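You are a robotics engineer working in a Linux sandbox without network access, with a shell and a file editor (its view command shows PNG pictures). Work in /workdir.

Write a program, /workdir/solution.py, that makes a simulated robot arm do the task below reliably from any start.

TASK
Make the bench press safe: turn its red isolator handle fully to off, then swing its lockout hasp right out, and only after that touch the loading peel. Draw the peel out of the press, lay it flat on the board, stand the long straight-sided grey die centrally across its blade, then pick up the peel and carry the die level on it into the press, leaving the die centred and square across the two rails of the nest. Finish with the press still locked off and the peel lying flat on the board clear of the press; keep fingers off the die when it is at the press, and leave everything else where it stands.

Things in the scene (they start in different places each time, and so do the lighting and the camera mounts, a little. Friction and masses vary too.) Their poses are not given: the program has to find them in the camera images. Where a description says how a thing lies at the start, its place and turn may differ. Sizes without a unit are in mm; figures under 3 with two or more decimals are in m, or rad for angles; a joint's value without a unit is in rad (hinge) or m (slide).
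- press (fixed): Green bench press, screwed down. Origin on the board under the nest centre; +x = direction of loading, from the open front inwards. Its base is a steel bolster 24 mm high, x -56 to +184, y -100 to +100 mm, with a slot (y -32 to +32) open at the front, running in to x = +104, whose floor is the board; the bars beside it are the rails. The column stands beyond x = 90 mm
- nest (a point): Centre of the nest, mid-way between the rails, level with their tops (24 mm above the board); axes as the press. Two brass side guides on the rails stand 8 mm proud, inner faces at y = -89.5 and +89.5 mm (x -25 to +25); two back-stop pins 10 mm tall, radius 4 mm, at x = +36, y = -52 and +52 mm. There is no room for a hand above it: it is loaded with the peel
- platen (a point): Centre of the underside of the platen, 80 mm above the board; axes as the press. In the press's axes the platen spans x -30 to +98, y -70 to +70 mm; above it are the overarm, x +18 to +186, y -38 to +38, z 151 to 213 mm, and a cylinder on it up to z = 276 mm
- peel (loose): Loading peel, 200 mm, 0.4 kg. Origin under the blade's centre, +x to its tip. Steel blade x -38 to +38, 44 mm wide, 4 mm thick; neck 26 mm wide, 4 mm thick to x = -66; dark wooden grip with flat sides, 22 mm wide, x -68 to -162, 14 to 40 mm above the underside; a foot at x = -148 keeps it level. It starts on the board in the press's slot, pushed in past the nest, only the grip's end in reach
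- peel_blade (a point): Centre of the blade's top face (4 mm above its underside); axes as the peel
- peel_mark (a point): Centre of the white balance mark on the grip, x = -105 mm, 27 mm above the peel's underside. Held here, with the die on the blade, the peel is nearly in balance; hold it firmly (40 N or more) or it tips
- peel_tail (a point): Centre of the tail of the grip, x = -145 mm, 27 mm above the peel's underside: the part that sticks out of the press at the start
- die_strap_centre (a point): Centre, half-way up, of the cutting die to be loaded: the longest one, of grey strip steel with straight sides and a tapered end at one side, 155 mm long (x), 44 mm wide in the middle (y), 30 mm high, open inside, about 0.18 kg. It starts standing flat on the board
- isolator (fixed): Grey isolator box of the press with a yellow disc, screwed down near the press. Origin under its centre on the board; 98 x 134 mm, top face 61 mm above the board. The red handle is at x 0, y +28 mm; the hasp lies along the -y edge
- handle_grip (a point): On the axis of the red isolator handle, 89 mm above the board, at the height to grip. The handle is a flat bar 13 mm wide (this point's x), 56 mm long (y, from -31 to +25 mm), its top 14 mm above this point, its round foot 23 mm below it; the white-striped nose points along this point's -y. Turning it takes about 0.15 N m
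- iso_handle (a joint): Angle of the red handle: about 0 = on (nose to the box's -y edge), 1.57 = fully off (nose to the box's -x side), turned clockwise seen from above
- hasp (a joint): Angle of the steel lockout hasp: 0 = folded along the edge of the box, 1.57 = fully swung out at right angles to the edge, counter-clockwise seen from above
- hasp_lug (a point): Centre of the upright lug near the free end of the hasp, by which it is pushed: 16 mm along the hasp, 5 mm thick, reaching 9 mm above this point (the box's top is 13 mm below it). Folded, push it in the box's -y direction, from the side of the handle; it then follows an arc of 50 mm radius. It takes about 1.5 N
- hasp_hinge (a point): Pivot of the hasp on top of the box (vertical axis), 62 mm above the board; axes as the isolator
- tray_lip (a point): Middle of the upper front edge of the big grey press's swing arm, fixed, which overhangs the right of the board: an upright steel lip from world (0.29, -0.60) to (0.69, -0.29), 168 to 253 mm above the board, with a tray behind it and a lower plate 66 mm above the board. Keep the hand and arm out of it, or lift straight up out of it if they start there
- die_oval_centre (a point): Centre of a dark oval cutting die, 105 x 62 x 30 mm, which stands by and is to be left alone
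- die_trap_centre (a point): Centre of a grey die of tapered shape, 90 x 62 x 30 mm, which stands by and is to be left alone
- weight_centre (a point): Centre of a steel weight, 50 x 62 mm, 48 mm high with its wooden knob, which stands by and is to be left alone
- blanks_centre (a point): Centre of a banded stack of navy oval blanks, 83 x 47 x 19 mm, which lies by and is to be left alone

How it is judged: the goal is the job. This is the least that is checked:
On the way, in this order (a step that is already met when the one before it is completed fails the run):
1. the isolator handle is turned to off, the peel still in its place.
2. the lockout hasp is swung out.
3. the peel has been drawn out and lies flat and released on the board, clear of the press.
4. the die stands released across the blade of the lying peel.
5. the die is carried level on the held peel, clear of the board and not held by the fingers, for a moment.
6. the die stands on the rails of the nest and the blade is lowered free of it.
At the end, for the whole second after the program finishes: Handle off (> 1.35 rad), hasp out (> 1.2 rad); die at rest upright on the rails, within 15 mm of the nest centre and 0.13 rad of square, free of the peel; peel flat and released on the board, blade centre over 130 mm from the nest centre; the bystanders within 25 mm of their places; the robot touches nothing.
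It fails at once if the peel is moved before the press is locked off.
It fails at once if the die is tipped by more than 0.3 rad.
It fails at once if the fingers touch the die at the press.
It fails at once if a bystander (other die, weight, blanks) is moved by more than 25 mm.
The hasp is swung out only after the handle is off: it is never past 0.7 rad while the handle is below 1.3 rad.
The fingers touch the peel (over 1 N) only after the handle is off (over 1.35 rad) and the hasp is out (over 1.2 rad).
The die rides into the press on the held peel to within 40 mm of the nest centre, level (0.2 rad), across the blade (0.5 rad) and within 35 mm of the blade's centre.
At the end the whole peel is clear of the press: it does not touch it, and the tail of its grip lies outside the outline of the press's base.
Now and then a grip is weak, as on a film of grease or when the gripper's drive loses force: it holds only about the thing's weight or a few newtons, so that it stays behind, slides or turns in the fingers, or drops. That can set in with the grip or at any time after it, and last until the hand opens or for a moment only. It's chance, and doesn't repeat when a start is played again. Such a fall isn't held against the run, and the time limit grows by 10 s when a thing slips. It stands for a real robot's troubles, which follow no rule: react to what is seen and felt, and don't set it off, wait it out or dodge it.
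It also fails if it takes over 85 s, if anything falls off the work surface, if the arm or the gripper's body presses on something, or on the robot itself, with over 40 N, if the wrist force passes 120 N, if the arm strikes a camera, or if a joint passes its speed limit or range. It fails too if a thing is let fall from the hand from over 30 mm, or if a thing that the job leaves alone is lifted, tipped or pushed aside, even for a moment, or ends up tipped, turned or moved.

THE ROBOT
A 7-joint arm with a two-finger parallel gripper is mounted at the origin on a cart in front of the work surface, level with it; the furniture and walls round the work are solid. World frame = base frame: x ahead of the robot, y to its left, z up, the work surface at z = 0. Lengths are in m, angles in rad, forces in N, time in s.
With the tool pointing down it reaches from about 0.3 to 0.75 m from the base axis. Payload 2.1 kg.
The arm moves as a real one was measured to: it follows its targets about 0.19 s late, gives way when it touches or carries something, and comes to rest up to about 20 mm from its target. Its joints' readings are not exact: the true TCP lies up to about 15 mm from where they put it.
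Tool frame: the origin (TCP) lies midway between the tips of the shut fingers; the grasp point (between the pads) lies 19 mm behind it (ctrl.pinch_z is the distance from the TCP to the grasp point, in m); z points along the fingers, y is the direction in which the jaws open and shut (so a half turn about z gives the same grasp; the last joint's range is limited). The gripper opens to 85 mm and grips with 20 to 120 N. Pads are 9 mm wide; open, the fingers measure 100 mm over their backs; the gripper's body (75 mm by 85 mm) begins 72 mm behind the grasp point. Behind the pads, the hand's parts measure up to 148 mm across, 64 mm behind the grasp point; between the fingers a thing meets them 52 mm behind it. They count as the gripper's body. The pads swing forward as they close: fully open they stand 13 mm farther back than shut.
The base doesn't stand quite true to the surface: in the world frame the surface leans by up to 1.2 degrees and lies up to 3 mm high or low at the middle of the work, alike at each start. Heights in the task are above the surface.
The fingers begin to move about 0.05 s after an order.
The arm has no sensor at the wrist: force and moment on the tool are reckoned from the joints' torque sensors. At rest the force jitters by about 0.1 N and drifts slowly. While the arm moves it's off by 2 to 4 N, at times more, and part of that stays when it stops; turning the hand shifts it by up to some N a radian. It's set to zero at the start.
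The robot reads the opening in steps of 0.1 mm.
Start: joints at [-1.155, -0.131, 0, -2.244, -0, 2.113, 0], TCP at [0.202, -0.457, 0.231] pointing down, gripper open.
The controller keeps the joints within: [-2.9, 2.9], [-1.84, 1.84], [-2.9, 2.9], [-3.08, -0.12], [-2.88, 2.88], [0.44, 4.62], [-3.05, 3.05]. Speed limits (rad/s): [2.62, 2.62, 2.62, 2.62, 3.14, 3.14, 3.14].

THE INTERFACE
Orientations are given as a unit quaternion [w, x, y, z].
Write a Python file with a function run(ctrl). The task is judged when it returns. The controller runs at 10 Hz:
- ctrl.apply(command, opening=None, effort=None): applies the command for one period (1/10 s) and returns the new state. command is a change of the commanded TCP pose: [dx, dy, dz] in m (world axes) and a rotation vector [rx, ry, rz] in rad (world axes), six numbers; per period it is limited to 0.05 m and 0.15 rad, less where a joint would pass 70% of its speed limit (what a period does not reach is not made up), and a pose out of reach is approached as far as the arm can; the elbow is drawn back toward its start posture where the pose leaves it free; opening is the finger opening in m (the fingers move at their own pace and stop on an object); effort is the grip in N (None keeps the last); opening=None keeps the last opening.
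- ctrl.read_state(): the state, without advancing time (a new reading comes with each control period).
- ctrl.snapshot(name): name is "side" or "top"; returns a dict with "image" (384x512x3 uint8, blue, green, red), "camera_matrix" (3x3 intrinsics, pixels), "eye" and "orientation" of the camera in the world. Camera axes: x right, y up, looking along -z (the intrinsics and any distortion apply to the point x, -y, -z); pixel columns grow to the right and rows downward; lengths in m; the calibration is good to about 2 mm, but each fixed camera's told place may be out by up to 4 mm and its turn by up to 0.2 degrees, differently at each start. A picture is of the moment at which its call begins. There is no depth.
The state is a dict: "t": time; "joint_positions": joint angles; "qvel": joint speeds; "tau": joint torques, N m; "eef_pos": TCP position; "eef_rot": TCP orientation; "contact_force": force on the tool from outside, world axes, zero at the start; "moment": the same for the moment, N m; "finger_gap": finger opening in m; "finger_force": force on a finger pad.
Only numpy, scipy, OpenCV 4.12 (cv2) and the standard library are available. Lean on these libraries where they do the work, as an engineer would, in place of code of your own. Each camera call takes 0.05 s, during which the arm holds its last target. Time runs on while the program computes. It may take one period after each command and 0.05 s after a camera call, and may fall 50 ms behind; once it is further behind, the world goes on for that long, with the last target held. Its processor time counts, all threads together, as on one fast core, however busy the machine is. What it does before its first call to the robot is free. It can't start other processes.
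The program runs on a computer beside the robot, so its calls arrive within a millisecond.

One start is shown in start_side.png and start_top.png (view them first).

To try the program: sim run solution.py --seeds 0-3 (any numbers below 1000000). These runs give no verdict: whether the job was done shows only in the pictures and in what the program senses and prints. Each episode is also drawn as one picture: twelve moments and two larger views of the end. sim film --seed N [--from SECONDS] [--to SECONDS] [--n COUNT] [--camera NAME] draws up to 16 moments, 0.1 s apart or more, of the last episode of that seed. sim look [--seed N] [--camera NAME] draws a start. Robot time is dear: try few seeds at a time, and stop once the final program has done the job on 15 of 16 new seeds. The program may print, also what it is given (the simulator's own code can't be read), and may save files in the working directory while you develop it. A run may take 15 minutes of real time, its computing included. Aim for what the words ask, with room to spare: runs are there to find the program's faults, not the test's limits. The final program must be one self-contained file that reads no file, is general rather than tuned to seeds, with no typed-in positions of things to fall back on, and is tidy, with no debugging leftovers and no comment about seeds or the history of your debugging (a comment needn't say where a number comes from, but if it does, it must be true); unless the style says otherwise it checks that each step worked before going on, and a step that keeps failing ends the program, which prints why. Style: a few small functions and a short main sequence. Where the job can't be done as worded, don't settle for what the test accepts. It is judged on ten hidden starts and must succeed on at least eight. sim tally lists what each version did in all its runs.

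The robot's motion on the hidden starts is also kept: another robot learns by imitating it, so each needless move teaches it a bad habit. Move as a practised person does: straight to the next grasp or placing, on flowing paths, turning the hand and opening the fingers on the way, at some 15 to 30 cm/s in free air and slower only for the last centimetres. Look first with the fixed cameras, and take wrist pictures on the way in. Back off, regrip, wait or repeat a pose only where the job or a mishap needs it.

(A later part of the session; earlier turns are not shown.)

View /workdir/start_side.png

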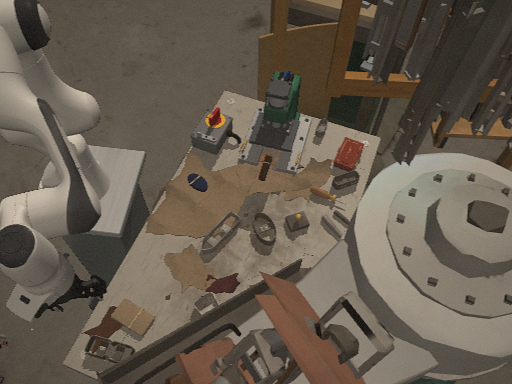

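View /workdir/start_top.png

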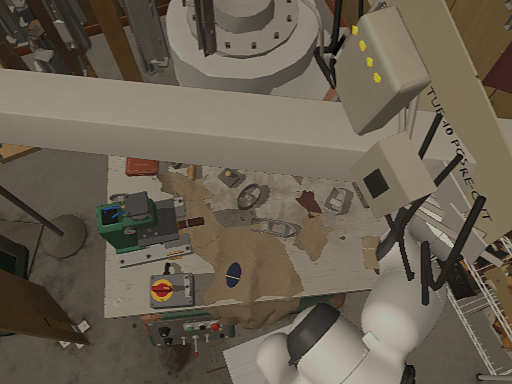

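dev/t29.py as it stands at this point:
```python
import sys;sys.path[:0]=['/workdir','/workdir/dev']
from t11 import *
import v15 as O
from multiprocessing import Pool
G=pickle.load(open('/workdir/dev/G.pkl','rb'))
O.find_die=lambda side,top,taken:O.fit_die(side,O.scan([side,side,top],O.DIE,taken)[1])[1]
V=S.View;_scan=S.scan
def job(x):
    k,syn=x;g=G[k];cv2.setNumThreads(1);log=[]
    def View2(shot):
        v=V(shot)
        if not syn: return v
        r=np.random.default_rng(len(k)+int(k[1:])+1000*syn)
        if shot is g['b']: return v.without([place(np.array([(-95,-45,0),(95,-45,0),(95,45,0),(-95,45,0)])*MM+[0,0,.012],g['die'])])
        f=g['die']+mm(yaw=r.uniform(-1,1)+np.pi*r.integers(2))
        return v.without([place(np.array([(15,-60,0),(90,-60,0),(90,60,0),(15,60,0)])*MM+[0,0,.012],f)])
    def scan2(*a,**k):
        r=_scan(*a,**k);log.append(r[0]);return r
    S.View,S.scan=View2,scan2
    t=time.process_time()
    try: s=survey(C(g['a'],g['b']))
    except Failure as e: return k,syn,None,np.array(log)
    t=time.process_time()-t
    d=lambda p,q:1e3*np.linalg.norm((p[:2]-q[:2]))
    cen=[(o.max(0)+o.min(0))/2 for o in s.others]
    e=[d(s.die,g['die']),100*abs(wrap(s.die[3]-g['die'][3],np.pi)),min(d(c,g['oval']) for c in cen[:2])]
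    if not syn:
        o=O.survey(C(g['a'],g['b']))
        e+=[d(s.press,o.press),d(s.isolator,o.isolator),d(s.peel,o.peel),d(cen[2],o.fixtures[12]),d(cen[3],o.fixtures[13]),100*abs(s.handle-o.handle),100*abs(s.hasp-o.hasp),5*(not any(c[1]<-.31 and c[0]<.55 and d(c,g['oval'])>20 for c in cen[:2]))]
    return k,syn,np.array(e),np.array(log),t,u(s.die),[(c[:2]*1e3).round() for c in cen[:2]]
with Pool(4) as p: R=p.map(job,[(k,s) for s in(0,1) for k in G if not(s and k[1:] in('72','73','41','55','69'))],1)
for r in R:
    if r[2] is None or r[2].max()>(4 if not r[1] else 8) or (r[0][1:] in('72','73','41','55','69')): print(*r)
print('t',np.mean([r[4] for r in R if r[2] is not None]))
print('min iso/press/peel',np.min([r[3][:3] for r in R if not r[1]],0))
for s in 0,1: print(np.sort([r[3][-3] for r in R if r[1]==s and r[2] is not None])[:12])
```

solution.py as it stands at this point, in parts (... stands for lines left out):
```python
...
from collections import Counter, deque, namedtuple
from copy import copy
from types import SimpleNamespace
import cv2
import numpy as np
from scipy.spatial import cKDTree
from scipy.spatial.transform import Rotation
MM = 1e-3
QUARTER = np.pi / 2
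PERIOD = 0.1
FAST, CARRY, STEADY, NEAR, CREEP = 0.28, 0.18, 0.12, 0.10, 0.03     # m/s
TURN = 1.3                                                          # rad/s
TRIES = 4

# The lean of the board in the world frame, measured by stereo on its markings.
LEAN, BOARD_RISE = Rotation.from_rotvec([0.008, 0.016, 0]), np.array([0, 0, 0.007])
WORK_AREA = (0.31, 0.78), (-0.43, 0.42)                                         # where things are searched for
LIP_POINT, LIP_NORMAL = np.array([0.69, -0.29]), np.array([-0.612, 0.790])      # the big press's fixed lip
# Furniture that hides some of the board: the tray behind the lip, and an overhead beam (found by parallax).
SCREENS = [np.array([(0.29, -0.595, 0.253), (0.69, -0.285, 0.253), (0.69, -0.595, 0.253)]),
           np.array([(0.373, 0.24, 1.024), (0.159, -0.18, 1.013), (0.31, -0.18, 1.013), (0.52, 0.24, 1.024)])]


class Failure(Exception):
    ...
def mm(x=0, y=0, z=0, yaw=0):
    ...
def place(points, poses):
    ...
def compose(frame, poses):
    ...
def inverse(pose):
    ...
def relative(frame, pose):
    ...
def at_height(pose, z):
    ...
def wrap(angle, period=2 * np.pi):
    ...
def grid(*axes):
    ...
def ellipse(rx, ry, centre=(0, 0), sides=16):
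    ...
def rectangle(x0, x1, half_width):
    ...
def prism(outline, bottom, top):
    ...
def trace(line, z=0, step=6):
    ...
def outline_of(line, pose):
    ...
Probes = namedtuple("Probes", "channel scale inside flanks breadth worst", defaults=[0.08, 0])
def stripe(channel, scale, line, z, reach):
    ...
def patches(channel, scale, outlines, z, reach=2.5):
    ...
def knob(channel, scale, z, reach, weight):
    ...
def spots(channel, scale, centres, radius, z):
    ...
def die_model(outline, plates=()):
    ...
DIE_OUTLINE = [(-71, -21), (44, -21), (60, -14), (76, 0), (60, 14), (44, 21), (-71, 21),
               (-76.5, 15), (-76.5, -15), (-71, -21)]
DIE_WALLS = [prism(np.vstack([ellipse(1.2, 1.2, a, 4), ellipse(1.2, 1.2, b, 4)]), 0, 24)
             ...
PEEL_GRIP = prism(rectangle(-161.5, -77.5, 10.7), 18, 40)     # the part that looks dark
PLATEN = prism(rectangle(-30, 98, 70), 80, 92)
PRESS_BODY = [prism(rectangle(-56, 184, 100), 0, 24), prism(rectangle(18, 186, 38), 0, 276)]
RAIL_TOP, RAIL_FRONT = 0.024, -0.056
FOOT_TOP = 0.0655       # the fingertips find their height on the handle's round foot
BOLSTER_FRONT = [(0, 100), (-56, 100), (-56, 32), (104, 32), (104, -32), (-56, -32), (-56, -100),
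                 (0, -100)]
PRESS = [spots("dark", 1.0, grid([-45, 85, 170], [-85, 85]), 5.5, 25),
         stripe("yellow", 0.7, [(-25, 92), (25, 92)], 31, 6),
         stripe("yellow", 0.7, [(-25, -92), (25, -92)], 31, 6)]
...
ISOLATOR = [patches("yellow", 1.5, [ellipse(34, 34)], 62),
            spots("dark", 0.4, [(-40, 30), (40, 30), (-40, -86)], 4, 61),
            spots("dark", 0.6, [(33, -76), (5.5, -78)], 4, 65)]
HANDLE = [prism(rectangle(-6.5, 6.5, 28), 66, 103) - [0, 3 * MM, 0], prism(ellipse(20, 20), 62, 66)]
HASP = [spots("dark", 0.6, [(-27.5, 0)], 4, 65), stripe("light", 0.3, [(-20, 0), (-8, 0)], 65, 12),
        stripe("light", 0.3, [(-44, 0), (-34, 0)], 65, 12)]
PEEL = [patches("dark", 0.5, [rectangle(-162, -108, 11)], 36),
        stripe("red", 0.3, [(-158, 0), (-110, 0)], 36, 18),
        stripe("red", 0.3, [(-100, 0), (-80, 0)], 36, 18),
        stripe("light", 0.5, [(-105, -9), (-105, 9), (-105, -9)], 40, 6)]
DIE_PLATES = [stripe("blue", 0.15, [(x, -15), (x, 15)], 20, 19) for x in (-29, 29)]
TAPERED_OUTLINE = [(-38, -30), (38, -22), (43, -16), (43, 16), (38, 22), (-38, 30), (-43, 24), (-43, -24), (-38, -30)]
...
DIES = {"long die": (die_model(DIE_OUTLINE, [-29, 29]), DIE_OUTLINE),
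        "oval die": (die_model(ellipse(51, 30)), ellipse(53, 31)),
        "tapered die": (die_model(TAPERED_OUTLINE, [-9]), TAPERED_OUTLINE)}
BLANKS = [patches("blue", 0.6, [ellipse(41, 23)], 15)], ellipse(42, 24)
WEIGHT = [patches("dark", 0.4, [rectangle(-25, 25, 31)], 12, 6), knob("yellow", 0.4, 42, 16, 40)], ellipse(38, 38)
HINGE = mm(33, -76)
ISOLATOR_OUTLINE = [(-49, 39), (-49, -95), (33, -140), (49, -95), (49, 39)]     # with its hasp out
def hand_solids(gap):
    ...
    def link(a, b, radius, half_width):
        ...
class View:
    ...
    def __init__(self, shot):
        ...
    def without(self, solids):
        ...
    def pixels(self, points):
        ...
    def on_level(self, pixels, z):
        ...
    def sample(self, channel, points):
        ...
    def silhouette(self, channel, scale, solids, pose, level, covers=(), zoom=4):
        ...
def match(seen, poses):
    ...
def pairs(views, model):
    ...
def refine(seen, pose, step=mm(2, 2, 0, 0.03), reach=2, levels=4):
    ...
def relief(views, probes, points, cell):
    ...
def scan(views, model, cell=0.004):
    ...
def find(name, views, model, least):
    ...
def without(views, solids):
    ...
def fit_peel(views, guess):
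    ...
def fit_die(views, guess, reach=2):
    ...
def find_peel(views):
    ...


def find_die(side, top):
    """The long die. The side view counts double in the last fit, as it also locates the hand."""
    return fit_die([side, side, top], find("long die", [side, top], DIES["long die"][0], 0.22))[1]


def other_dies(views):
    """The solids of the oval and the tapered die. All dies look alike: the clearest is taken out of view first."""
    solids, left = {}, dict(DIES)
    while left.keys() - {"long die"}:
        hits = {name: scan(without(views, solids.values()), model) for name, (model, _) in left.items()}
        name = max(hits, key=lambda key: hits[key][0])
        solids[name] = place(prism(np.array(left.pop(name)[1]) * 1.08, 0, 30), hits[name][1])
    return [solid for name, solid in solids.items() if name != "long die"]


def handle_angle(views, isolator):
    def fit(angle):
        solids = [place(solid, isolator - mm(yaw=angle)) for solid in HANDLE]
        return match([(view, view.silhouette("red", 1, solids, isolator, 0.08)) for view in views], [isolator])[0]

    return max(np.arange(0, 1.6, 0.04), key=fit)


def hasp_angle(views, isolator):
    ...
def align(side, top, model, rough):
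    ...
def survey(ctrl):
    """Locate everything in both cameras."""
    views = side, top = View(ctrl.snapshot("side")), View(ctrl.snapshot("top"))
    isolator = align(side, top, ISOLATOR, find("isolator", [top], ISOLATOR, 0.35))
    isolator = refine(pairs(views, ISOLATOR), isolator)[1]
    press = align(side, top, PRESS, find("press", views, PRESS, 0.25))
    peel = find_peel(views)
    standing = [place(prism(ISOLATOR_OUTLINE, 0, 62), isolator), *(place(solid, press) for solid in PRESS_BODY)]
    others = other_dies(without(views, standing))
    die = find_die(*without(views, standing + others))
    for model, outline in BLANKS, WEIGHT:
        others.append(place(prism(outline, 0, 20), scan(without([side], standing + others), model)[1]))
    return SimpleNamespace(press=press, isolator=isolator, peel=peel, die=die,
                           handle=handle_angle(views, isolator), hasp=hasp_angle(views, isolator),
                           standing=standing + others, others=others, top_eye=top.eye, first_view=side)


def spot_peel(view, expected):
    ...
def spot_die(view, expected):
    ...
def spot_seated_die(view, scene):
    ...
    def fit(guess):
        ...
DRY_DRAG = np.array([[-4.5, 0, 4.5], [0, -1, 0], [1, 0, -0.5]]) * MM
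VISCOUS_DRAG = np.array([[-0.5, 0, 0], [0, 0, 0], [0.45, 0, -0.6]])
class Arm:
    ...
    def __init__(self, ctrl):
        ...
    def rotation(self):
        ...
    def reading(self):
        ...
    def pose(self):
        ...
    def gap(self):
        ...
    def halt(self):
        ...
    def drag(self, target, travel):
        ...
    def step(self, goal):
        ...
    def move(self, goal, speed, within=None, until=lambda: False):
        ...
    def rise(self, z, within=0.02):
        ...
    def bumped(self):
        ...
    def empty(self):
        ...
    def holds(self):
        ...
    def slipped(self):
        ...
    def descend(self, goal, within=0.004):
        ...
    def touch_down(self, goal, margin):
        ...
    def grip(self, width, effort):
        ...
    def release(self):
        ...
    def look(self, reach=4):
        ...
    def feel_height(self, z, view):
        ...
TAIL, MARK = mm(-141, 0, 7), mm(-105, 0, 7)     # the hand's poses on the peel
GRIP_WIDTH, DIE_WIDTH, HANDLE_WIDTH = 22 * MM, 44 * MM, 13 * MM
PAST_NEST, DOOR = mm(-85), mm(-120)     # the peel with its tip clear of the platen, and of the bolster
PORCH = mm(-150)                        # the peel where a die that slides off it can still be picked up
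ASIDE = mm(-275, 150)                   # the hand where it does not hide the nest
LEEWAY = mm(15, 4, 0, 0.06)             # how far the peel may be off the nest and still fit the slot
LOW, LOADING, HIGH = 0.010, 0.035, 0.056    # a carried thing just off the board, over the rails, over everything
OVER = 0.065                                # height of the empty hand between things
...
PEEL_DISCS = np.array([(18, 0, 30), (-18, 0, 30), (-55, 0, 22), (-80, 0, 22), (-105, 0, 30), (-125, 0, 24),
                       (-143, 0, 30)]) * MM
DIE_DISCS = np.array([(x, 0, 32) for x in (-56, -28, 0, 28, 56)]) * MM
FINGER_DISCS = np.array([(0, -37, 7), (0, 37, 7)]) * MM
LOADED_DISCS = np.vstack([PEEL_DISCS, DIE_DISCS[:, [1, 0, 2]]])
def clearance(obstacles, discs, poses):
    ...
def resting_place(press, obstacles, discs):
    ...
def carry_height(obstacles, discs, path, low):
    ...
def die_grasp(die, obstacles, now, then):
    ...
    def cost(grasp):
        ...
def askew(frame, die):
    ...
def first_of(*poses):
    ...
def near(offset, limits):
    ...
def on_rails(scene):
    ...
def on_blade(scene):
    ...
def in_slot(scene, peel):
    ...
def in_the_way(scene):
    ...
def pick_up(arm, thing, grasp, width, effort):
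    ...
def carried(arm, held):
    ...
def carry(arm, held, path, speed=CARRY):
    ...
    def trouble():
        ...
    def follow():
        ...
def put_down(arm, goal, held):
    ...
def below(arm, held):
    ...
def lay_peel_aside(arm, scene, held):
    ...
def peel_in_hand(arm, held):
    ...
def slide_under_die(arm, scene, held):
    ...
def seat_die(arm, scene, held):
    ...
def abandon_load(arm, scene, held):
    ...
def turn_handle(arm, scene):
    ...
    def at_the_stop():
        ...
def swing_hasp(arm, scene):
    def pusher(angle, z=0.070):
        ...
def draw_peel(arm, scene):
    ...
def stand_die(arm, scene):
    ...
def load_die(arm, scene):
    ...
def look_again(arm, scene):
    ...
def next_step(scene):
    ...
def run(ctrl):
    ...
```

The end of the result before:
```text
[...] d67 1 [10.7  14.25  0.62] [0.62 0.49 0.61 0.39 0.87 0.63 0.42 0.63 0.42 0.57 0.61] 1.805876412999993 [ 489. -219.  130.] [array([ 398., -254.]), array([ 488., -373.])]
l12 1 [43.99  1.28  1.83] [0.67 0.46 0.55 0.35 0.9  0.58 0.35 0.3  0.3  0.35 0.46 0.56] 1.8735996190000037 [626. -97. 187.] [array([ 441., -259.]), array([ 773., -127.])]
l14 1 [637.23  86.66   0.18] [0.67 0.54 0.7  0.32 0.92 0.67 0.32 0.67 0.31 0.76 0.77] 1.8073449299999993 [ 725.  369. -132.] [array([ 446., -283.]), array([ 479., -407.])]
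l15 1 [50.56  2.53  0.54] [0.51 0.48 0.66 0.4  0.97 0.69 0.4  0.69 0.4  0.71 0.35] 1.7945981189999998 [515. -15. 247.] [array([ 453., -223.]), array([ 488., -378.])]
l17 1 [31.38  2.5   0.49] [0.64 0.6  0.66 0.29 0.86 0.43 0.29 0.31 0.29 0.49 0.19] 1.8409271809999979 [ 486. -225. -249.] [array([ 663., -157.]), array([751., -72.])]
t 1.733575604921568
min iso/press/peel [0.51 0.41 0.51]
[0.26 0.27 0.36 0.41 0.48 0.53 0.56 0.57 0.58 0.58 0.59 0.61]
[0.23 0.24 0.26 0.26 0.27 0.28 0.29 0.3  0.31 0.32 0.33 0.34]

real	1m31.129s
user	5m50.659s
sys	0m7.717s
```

```bash
cd /workdir && python3 - <<'E'
s=open('solution.py').read()
def rep(a,b):
    global s
    assert s.count(a)==1,a
    s=s.replace(a,b)
def cut(a,b,new):
    global s
    i=s.index(a);j=s.index(b,i);s=s[:i]+new+s[j:]
cut('def scan(','def find(','''def template(probes, yaw, half, cell):
    """The probes as a correlation kernel."""
    kernel = np.zeros((2 * half + 1,) * 2, np.float32)
    for points, weight in [(probes.inside, 1)] + [(flank, -1 / len(probes.flanks)) for flank in probes.flanks]:
        cells = np.rint(place(points, mm(yaw=yaw))[:, :2] / cell).astype(int) + half
        np.add.at(kernel, tuple(cells.T), weight)
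    return kernel


def scan(views, model, cell=0.004):
    """Search the board for a thing, coarsely, then closely at the likeliest places. Returns score and pose."""
    half = int(max(np.linalg.norm(probes.inside[:, :2], axis=1).max() for probes in model) / cell) + 6
    xs, ys = (np.arange(low - half * cell, high + half * cell, cell) for low, high in WORK_AREA)
    plans = [relief(views, probes, grid(xs, ys, [probes.inside[0, 2]]).reshape(len(xs), -1, 3), cell)
             for probes in model]
    yaws = np.arange(-np.pi, np.pi, 0.1)
    responses = np.array([sum(cv2.matchTemplate(plan, template(probes, yaw, half, cell), cv2.TM_CCORR)
                              for plan, probes in zip(plans, model)) for yaw in yaws])
    best, poses = responses.max(0), grid(xs[half:-half], ys[half:-half], [0], [0])
    poses[:, 3] = yaws[responses.argmax(0).ravel()]
    peaks = (best == cv2.dilate(best, np.ones((5, 5)))).ravel() & (np.linalg.norm(poses[:, :2], axis=1) < REACH)
    likeliest = poses[peaks][np.argsort(best.ravel()[peaks])[-8:]]
    fits = [refine(pairs(views, model), pose + mm(yaw=flip), levels=2) for pose in likeliest for flip in (0, np.pi)]
    score, pose = refine(pairs(views, model), max(fits, key=lambda fit: fit[0])[1])
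    return score, np.append(pose[:3], wrap(pose[3]))


''')
rep('''WORK_AREA = (0.31, 0.78), (-0.43, 0.42)                                         # where things are searched for
''','''WORK_AREA, REACH = ((0.31, 0.76), (-0.43, 0.42)), 0.76                          # where things are searched for
''')
cut('def other_dies(','def handle_angle(','''def other_dies(views):
    """The solids of the dies to be left alone. All dies look alike, so the clearest is taken out of view first."""
    solids, left = {}, dict(DIES)
    while left.keys() - {"long die"}:
        hits = {name: scan(without(views, solids.values()), model) for name, (model, _) in left.items()}
        name = max(hits, key=lambda key: hits[key][0])
        score, pose = hits[name]
        if score < 0.42:
            break
        solids[name] = place(prism(np.array(left.pop(name)[1]) * 1.08, 0, 30), pose)
    return [solid for name, solid in solids.items() if name != "long die"]


''')
cut('    others = other_dies(','    return SimpleNamespace','''    others = [place(prism(outline, 0, 20), scan(without([side], standing), model)[1]) for model, outline in (BLANKS, WEIGHT)]
    others += other_dies(without(views, standing + others))
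    die = find_die(*without(views, standing + others))
''')
open('solution.py','w').write(s)
s=open('dev/t29.py').read()
s=s.replace("for o in s.others]","for o in s.others[2:]+s.others[2:3]*(4-len(s.others))+s.others[:2]]").replace("r[3][-3]","r[3][-1]")
open('dev/t29.py','w').write(s)
E
time OMP_NUM_THREADS=1 python3 dev/t29.py
```

```text
d2 0 [  0.5    0.53   0.63   0.28   0.49   0.92   0.15 308.8    0.     2.     0.  ] [0.65 0.48 0.7  0.77 0.75 0.7  0.88 0.69 0.7  0.69 0.69 0.7 ] 2.1308538 [623. -98. -68.] [array([ 436., -228.]), array([ 464., -366.])]
d3 0 [  0.38   0.22   2.35   0.17   0.04   0.26   0.01 318.08   4.     2.     0.  ] [0.71 0.59 0.66 0.8  0.78 0.88 0.76 0.76 0.76 0.76 0.76 0.88] 1.9491802089999999 [ 521. -213.  193.] [array([ 604., -165.]), array([ 464., -362.])]
d6 0 [  0.08   0.22   0.49   0.22   0.29   0.78   0.21 326.31   0.     0.     5.  ] [0.66 0.54 0.58 0.75 0.73 0.9  0.99 0.57 0.9  0.5  0.38 0.9 ] 2.1556910430000005 [ 389. -278.  272.] [array([ 558., -179.]), array([ 558., -179.])]
d12 0 [  0.43   0.41   0.31   0.21   0.08   0.44   0.16 327.66   0.     0.     0.  ] [0.64 0.58 0.65 0.75 0.78 0.92 0.7  0.65 0.7  0.65 0.65 0.92] 1.9306989150000007 [ 513. -170. -272.] [array([ 657., -137.]), array([ 490., -353.])]
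d15 0 [  1.3    0.34   0.17   0.18   1.76   1.89   0.63   0.23  16.   146.     0.  ] [0.42 0.52 0.59 0.61 0.67 0.91 0.91 0.82 0.91 0.82 0.82 0.91] 1.954207856 [ 416. -241.   -2.] [array([ 625., -194.]), array([ 456., -346.])]
d16 0 [  0.41   0.16   0.33   0.29   0.22   1.08   0.17 300.42   0.     0.     0.  ] [0.69 0.57 0.64 0.73 0.77 0.58 0.85 0.77 0.58 0.77 0.58] 1.7809015899999991 [ 632. -210. -213.] [array([ 459., -283.]), array([ 451., -394.])]
d17 0 [  0.2    1.16   1.67   0.17   0.14   0.82   0.08 320.13   0.     0.     0.  ] [0.66 0.51 0.68 0.73 0.73 0.94 0.98 0.78 0.94 0.78 0.78 0.94] 1.9016143789999997 [ 455. -221. -279.] [array([ 606., -148.]), array([ 447., -362.])]
d20 0 [  0.12   0.34   1.13   0.47   0.2    0.35   0.18 314.01   4.     0.     0.  ] [0.6  0.56 0.69 0.74 0.76 0.93 1.   0.69 0.93 0.69 0.69 0.93] 2.0636180390000014 [ 436. -267.   12.] [array([ 599., -159.]), array([ 474., -394.])]
d22 0 [ 0.41  0.22  1.32  0.08  1.21  0.46  0.11  2.37  0.   46.    0.  ] [0.51 0.52 0.69 0.64 0.68 0.79 0.98 0.82 0.79 0.82 0.79] 1.9298066570000003 [536. -67.   4.] [array([ 428., -238.]), array([ 455., -356.])]
d25 0 [  0.07   0.78   0.46   0.08   0.19   0.57   0.18 314.16   4.     0.     0.  ] [0.68 0.57 0.68 0.72 0.77 0.66 0.93 0.66 0.66 0.66 0.66 0.66] 2.1026006020000025 [ 488. -230. -137.] [array([ 635., -144.]), array([ 459., -387.])]
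d26 0 [  0.35   0.72   1.48   0.09   0.25   1.13   0.01 315.67   0.     2.     0.  ] [0.63 0.53 0.7  0.81 0.78 0.82 0.88 0.63 0.82 0.63 0.63 0.82] 2.103263921 [ 439. -130. -187.] [array([610., -75.]), array([ 423., -364.])]
d28 0 [0.34 0.03 0.93 0.21 0.22 0.69 0.18 0.05 4.   0.   5.  ] [0.66 0.54 0.67 0.64 0.65 0.8  0.79 0.46 0.79 0.46 0.33 0.8 ] 1.973250360999998 [ 390. -198.  -10.] [array([ 593., -151.]), array([ 593., -151.])]
d29 0 [  0.19   0.34   0.73 125.13   0.16   0.83   0.22   0.13   0.     0.     0.  ] [0.65 0.34 0.58 0.5  0.65 0.82 0.99 0.68 0.82 0.68 0.68 0.82] 2.072075564000002 [ 498. -107.   -1.] [array([ 393., -237.]), array([ 441., -384.])]
d30 0 [  0.53   0.22   1.62   0.14   0.35   0.46   0.04 323.37  56.    84.     5.  ] [0.44 0.53 0.67 0.75 0.78 0.92 0.6  0.51 0.6  0.44 0.44 0.92] 1.9643049999999995 [ 378. -321. -154.] [array([ 617., -174.]), array([376., 211.])]
d31 0 [  0.32   0.41   0.73   0.07   1.     0.25   0.29 326.54  92.    66.     0.  ] [0.41 0.54 0.64 0.52 0.73 0.64 0.78 0.72 0.64 0.72 0.64] 2.006519705999999 [ 646. -182. -276.] [array([ 494., -258.]), array([ 453., -391.])]
d32 0 [0.24 0.03 0.74 0.2  0.08 1.09 1.89 0.43 0.   0.   5.  ] [0.6  0.51 0.68 0.54 0.63 0.69 0.62 0.47 0.62 0.42 0.3  0.69] 2.1077011190000015 [ 437. -222.  270.] [array([ 616., -162.]), array([ 616., -162.])]
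d33 0 [ 0.51  0.22  1.47  0.21  1.66  0.87  0.1   0.1   0.   68.    0.  ] [0.38 0.46 0.57 0.49 0.61 0.87 0.84 0.73 0.84 0.73 0.73 0.87] 2.10602514 [ 528. -144.   98.] [array([ 490., -273.]), array([ 427., -389.])]
d34 0 [  0.32   0.22   0.5    0.26   0.39   0.44   0.08 306.37   4.     0.     0.  ] [0.6  0.51 0.65 0.54 0.69 0.87 0.88 0.76 0.87 0.76 0.76 0.87] 2.255435294999998 [ 500. -212. -212.] [array([ 619., -168.]), array([ 457., -387.])]
d36 0 [  0.59   0.16   1.1    0.31   0.78   0.93   0.55 303.35 152.     4.     0.  ] [0.4  0.4  0.53 0.55 0.66 0.77 0.77 0.58 0.77 0.58 0.58 0.77] 2.0677010869999997 [ 496. -182.  281.] [array([ 633., -110.]), array([ 488., -362.])]
d37 0 [0.3  0.03 3.29 0.11 0.15 0.28 0.24 0.13 0.   0.   5.  ] [0.69 0.51 0.68 0.55 0.71 0.86 0.78 0.47 0.78 0.43 0.23 0.86] 2.0050254159999987 [ 523. -197.  197.] [array([ 611., -146.]), array([ 611., -146.])]
d38 0 [  0.17   0.16   1.48   0.31   2.06   0.16   0.23   0.06 124.    78.     0.  ] [0.49 0.53 0.7  0.74 0.76 0.9  0.55 0.63 0.55 0.63 0.55 0.9 ] 1.970159485 [ 509. -187. -172.] [array([ 464., -368.]), array([ 710., -142.])]
d39 0 [  0.42   0.03   1.51   0.21   0.33   0.33   0.1  333.6    0.     0.     0.  ] [0.69 0.54 0.74 0.77 0.73 0.85 0.74 0.5  0.74 0.51 0.51 0.85] 2.079191599999998 [ 365. -232.  310.] [array([ 572., -164.]), array([ 443., -378.])]
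d41 0 [0.22 0.53 1.14 0.27 0.04 0.5  0.48 0.28 0.   0.   0.  ] [0.65 0.5  0.59 0.53 0.66 0.26 0.94 0.62 0.37 0.62 0.37] 2.0346145649999983 [ 668. -222. -282.] [array([ 462., -280.]), array([ 487., -382.])]
d43 0 [  0.55   0.03   1.38   0.11   1.52   0.23   0.18 299.83  96.    80.     0.  ] [0.41 0.52 0.59 0.71 0.7  0.84 1.   0.56 0.84 0.52 0.44 0.84] 2.1948504210000017 [ 408. -200.  205.] [array([ 588., -127.]), array([ 467., -397.])]
d44 0 [  0.38   0.59   0.9    0.23   0.12   0.21   0.1  321.96   0.     0.     0.  ] [0.61 0.54 0.71 0.76 0.75 0.59 0.98 0.57 0.59 0.57 0.57 0.59] 1.9979313620000028 [ 503. -279.  301.] [array([ 352., -314.]), array([ 456., -383.])]
d45 0 [  0.66   0.03   1.88   0.11   0.11   4.29   0.14 162.21   0.     0.     0.  ] [0.54 0.49 0.61 0.76 0.54 0.74 0.92 0.66 0.74 0.66 0.66 0.74] 2.0030547679999984 [ 472. -231.  274.] [array([ 569., -152.]), array([ 452., -343.])]
d46 0 [  0.85   0.91   1.46   0.23   0.35   0.31   0.2  330.99   4.     0.     0.  ] [0.67 0.56 0.71 0.75 0.74 0.56 0.97 0.49 0.56 0.49 0.49 0.56] 2.0527773689999975 [ 526. -254.  215.] [array([ 553., -134.]), array([ 440., -386.])]
d47 0 [  0.07   0.16   0.69   0.16   0.92   0.39   0.18 330.09 136.    12.     0.  ] [0.46 0.62 0.7  0.75 0.77 0.93 0.97 0.67 0.93 0.67 0.67 0.93] 2.1339978580000007 [ 598. -150.  -20.] [array([ 442., -265.]), array([ 472., -392.])]
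d49 0 [  0.3    0.53   1.29   0.08   0.14   0.08   0.17 303.91   4.     0.     0.  ] [0.66 0.58 0.7  0.65 0.61 0.93 0.97 0.9  0.93 0.9  0.9  0.93] 2.025750574 [ 464. -213.  172.] [array([ 602., -141.]), array([ 428., -354.])]
d53 0 [  1.1    0.22   0.63   0.11   0.32   0.43   0.14 337.55   0.     0.     0.  ] [0.69 0.52 0.56 0.46 0.68 0.86 0.97 0.72 0.86 0.72 0.72 0.86] 2.0026627660000003 [ 543.  -79. -101.] [array([ 454., -221.]), array([ 455., -383.])]
d55 0 [  0.85   0.78   1.21   0.09   0.15   1.41   0.2  234.75   4.     2.     0.  ] [0.66 0.58 0.68 0.7  0.69 0.35 0.95 0.66 0.26 0.67 0.27] 1.9327565410000034 [ 692. -176. -173.] [array([ 411., -259.]), array([ 461., -391.])]
d57 0 [  0.64   0.03   0.4    0.28   0.17   0.29   0.44 301.29 152.   120.     0.  ] [0.49 0.45 0.64 0.64 0.71 0.91 0.85 0.81 0.85 0.81 0.81 0.91] 1.8795096209999969 [ 591. -149. -218.] [array([ 391., -207.]), array([ 461., -365.])]
d58 0 [  0.41   0.03   1.15   0.34   0.17   1.16   0.36 313.63   0.     0.     0.  ] [0.7  0.51 0.64 0.75 0.73 0.93 0.99 0.78 0.93 0.78 0.78 0.93] 2.0041374790000006 [ 445. -235. -295.] [array([ 585., -165.]), array([ 438., -362.])]
d59 0 [  1.33   0.91   1.71   0.35   0.03   0.76   0.04 321.7    0.     0.     5.  ] [0.63 0.46 0.59 0.49 0.63 0.63 0.87 0.53 0.63 0.4  0.35 0.63] 1.9089665739999973 [ 641. -106.  234.] [array([ 394., -262.]), array([ 394., -262.])]
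d61 0 [  0.35   0.34   1.42   0.07   0.23   0.53   0.24 300.42   4.     2.     0.  ] [0.61 0.51 0.63 0.72 0.77 0.6  0.92 0.63 0.6  0.46 0.46 0.6 ] 2.0899861810000004 [ 621. -202.  -29.] [array([ 463., -244.]), array([ 458., -389.])]
d62 0 [  0.14   0.41   0.64   0.01   0.05   0.22   0.33 316.47   0.     0.     5.  ] [0.66 0.56 0.67 0.74 0.76 0.61 0.99 0.58 0.61 0.4  0.23 0.61] 2.111873265 [ 598. -193.  -12.] [array([ 400., -241.]), array([ 400., -241.])]
d63 0 [  0.14   0.41   2.13   0.12   1.65   0.28   0.17 296.12   8.    48.     0.  ] [0.45 0.53 0.66 0.57 0.68 0.87 0.69 0.65 0.69 0.65 0.65 0.87] 1.9204682029999987 [ 490. -211.  -21.] [array([ 641., -143.]), array([ 454., -381.])]
d65 0 [ 0.31  0.22  0.82  0.08  2.3   1.    0.19  0.54  8.   48.    0.  ] [0.41 0.51 0.57 0.63 0.75 0.74 0.78 0.74 0.74 0.74 0.74] 1.9676337690000025 [ 490. -263.  -62.] [array([ 644., -155.]), array([ 475., -385.])]
d66 0 [  1.12   0.16   1.39   0.15   0.11   0.81   0.33 329.98   0.     0.     0.  ] [0.61 0.5  0.71 0.72 0.77 0.73 0.88 0.82 0.73 0.82 0.73] 1.9494509499999992 [ 660. -140.  -80.] [array([ 480., -259.]), array([ 432., -362.])]
d69 0 [  1.28   0.22   0.96   0.11   0.74   0.34   0.3    0.59 152.    16.     0.  ] [0.4  0.63 0.69 0.67 0.71 0.67 0.97 0.79 0.67 0.79 0.67] 2.026401040000003 [ 625. -257.   98.] [array([ 311., -288.]), array([ 450., -346.])]
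d70 0 [  1.21   0.41   0.88   0.27   0.24   0.93   0.29 319.8    0.     0.     0.  ] [0.62 0.55 0.74 0.78 0.73 0.58 0.94 0.54 0.58 0.43 0.44 0.58] 2.0786853209999947 [ 608. -211. -188.] [array([ 462., -292.]), array([ 481., -398.])]
d71 0 [  0.37   0.16   0.56   0.16   0.15   0.49   0.26 314.45   0.     0.     0.  ] [0.61 0.5  0.68 0.75 0.76 0.94 0.98 0.83 0.94 0.83 0.83 0.94] 2.0375293699999943 [612. -87. 202.] [array([ 444., -229.]), array([ 463., -354.])]
d72 0 [  0.67   0.34   0.58   0.24   0.04   0.43   0.27 339.55   0.     0.     0.  ] [0.53 0.5  0.63 0.72 0.77 0.42 0.95 0.92 0.42 0.92 0.42] 1.8135540549999973 [ 533. -320. -202.] [array([ 576., -161.]), array([ 394., -361.])]
d73 0 None [0.63 0.46 0.61 0.48 0.54 0.31 0.85 0.57 0.19 0.43 0.18]
l12 0 [0.23 0.22 1.83 0.21 0.35 0.22 3.11 0.66 4.   0.   5.  ] [0.67 0.46 0.55 0.46 0.56 0.47 0.9  0.58 0.47 0.34 0.32 0.47] 2.042764536 [ 639. -139. -128.] [array([ 441., -259.]), array([ 441., -259.])]
l13 0 [  0.18   0.03   0.58   0.23   0.32   0.9    0.13 300.88   0.     0.     0.  ] [0.69 0.51 0.71 0.73 0.75 0.68 0.99 0.67 0.68 0.54 0.54 0.68] 2.0045757010000003 [ 553. -208. -136.] [array([ 418., -262.]), array([ 498., -354.])]
l14 0 [ 1.    0.47  0.61  0.29  1.67  0.31  0.31  0.06  4.   68.    0.  ] [0.48 0.54 0.7  0.76 0.77 0.53 0.93 0.67 0.53 0.67 0.53] 1.940585474999999 [ 584. -252.  270.] [array([ 446., -283.]), array([ 479., -407.])]
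l17 0 [0.54 0.16 0.8  0.21 0.2  0.6  0.13 0.08 0.   0.   5.  ] [0.64 0.6  0.66 0.49 0.71 0.87 0.89 0.4  0.87 0.36 0.3  0.87] 2.0105057439999996 [ 510. -205. -246.] [array([ 662., -156.]), array([ 662., -156.])]
d0 1 None [0.64 0.51 0.67 0.61 0.68 0.28 0.92 0.68 0.26 0.68 0.22]
d11 1 [51.5  15.12  0.67] [0.64 0.47 0.57 0.49 0.63 0.32 0.82 0.44 0.32 0.43 0.32] 1.8004019039999974 [ 447. -134.  130.] [array([ 577., -113.]), array([ 470., -401.])]
d22 1 [35.72  1.25  1.32] [0.51 0.52 0.69 0.64 0.68 0.3  0.98 0.82 0.39 0.82 0.23] 2.1062737910000067 [572. -66.   3.] [array([ 428., -238.]), array([ 455., -356.])]
d25 1 [469.11  26.38   0.46] [0.68 0.57 0.68 0.72 0.77 0.23 0.93 0.66 0.23 0.66 0.23] 2.0479647049999983 [472. 239. 203.] [array([ 635., -144.]), array([ 459., -387.])]
d28 1 None [0.66 0.54 0.67 0.64 0.65 0.25 0.79 0.46 0.2  0.33 0.2 ]
d32 1 None [0.6  0.51 0.68 0.54 0.63 0.19 0.62 0.44 0.19 0.44 0.18]
d44 1 [375.06  67.     0.9 ] [0.61 0.54 0.71 0.76 0.75 0.27 0.98 0.57 0.27 0.57 0.27] 1.863256414999995 [710.  34.  53.] [array([ 352., -314.]), array([ 456., -383.])]
d49 1 [49.28  0.37  1.32] [0.66 0.58 0.7  0.65 0.61 0.38 0.97 0.9  0.38 0.9  0.38] 1.8521305259999963 [ 471. -262. -142.] [array([ 602., -141.]), array([ 428., -354.])]
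d50 1 None [0.64 0.48 0.58 0.49 0.63 0.35 0.9  0.83 0.35 0.83 0.19]
d56 1 [416.4   27.07   0.73] [0.67 0.52 0.63 0.59 0.67 0.3  1.   0.73 0.29 0.73 0.22] 1.8635945170000099 [756.  26. 286.] [array([ 602., -169.]), array([ 460., -379.])]
d65 1 [58.87 33.62  0.82] [0.41 0.51 0.57 0.63 0.75 0.34 0.78 0.71 0.27 0.71 0.24] 1.8686133309999917 [ 531. -305.  219.] [array([ 644., -155.]), array([ 476., -384.])]
d67 1 [10.72 14.78  0.81] [0.62 0.49 0.61 0.57 0.61 0.38 0.87 0.63 0.42 0.63 0.42] 1.9306428570000094 [ 489. -219.  129.] [array([ 398., -254.]), array([ 488., -373.])]
d70 1 [52.31  5.28  0.88] [0.62 0.55 0.74 0.78 0.73 0.31 0.94 0.54 0.26 0.44 0.26] 1.9010175079999954 [ 595. -260. -183.] [array([ 462., -292.]), array([ 481., -398.])]
l13 1 [32.68  4.5   0.58] [0.69 0.51 0.71 0.73 0.75 0.3  0.99 0.67 0.3  0.52 0.34] 1.8676832530000098 [ 548. -176.  174.] [array([ 418., -262.]), array([ 496., -354.])]
l14 1 None [0.48 0.54 0.7  0.76 0.77 0.33 0.92 0.67 0.35 0.67 0.19]
t 1.9898508925430465
min iso/press/peel [0.38 0.34 0.51]
[0.27 0.37 0.42 0.47 0.53 0.56 0.56 0.58 0.58 0.59 0.6  0.61]
[0.22 0.23 0.23 0.24 0.26 0.27 0.32 0.34 0.38 0.4  0.42 0.42]

real	1m40.734s
user	6m30.273s
sys	0m8.241s
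```

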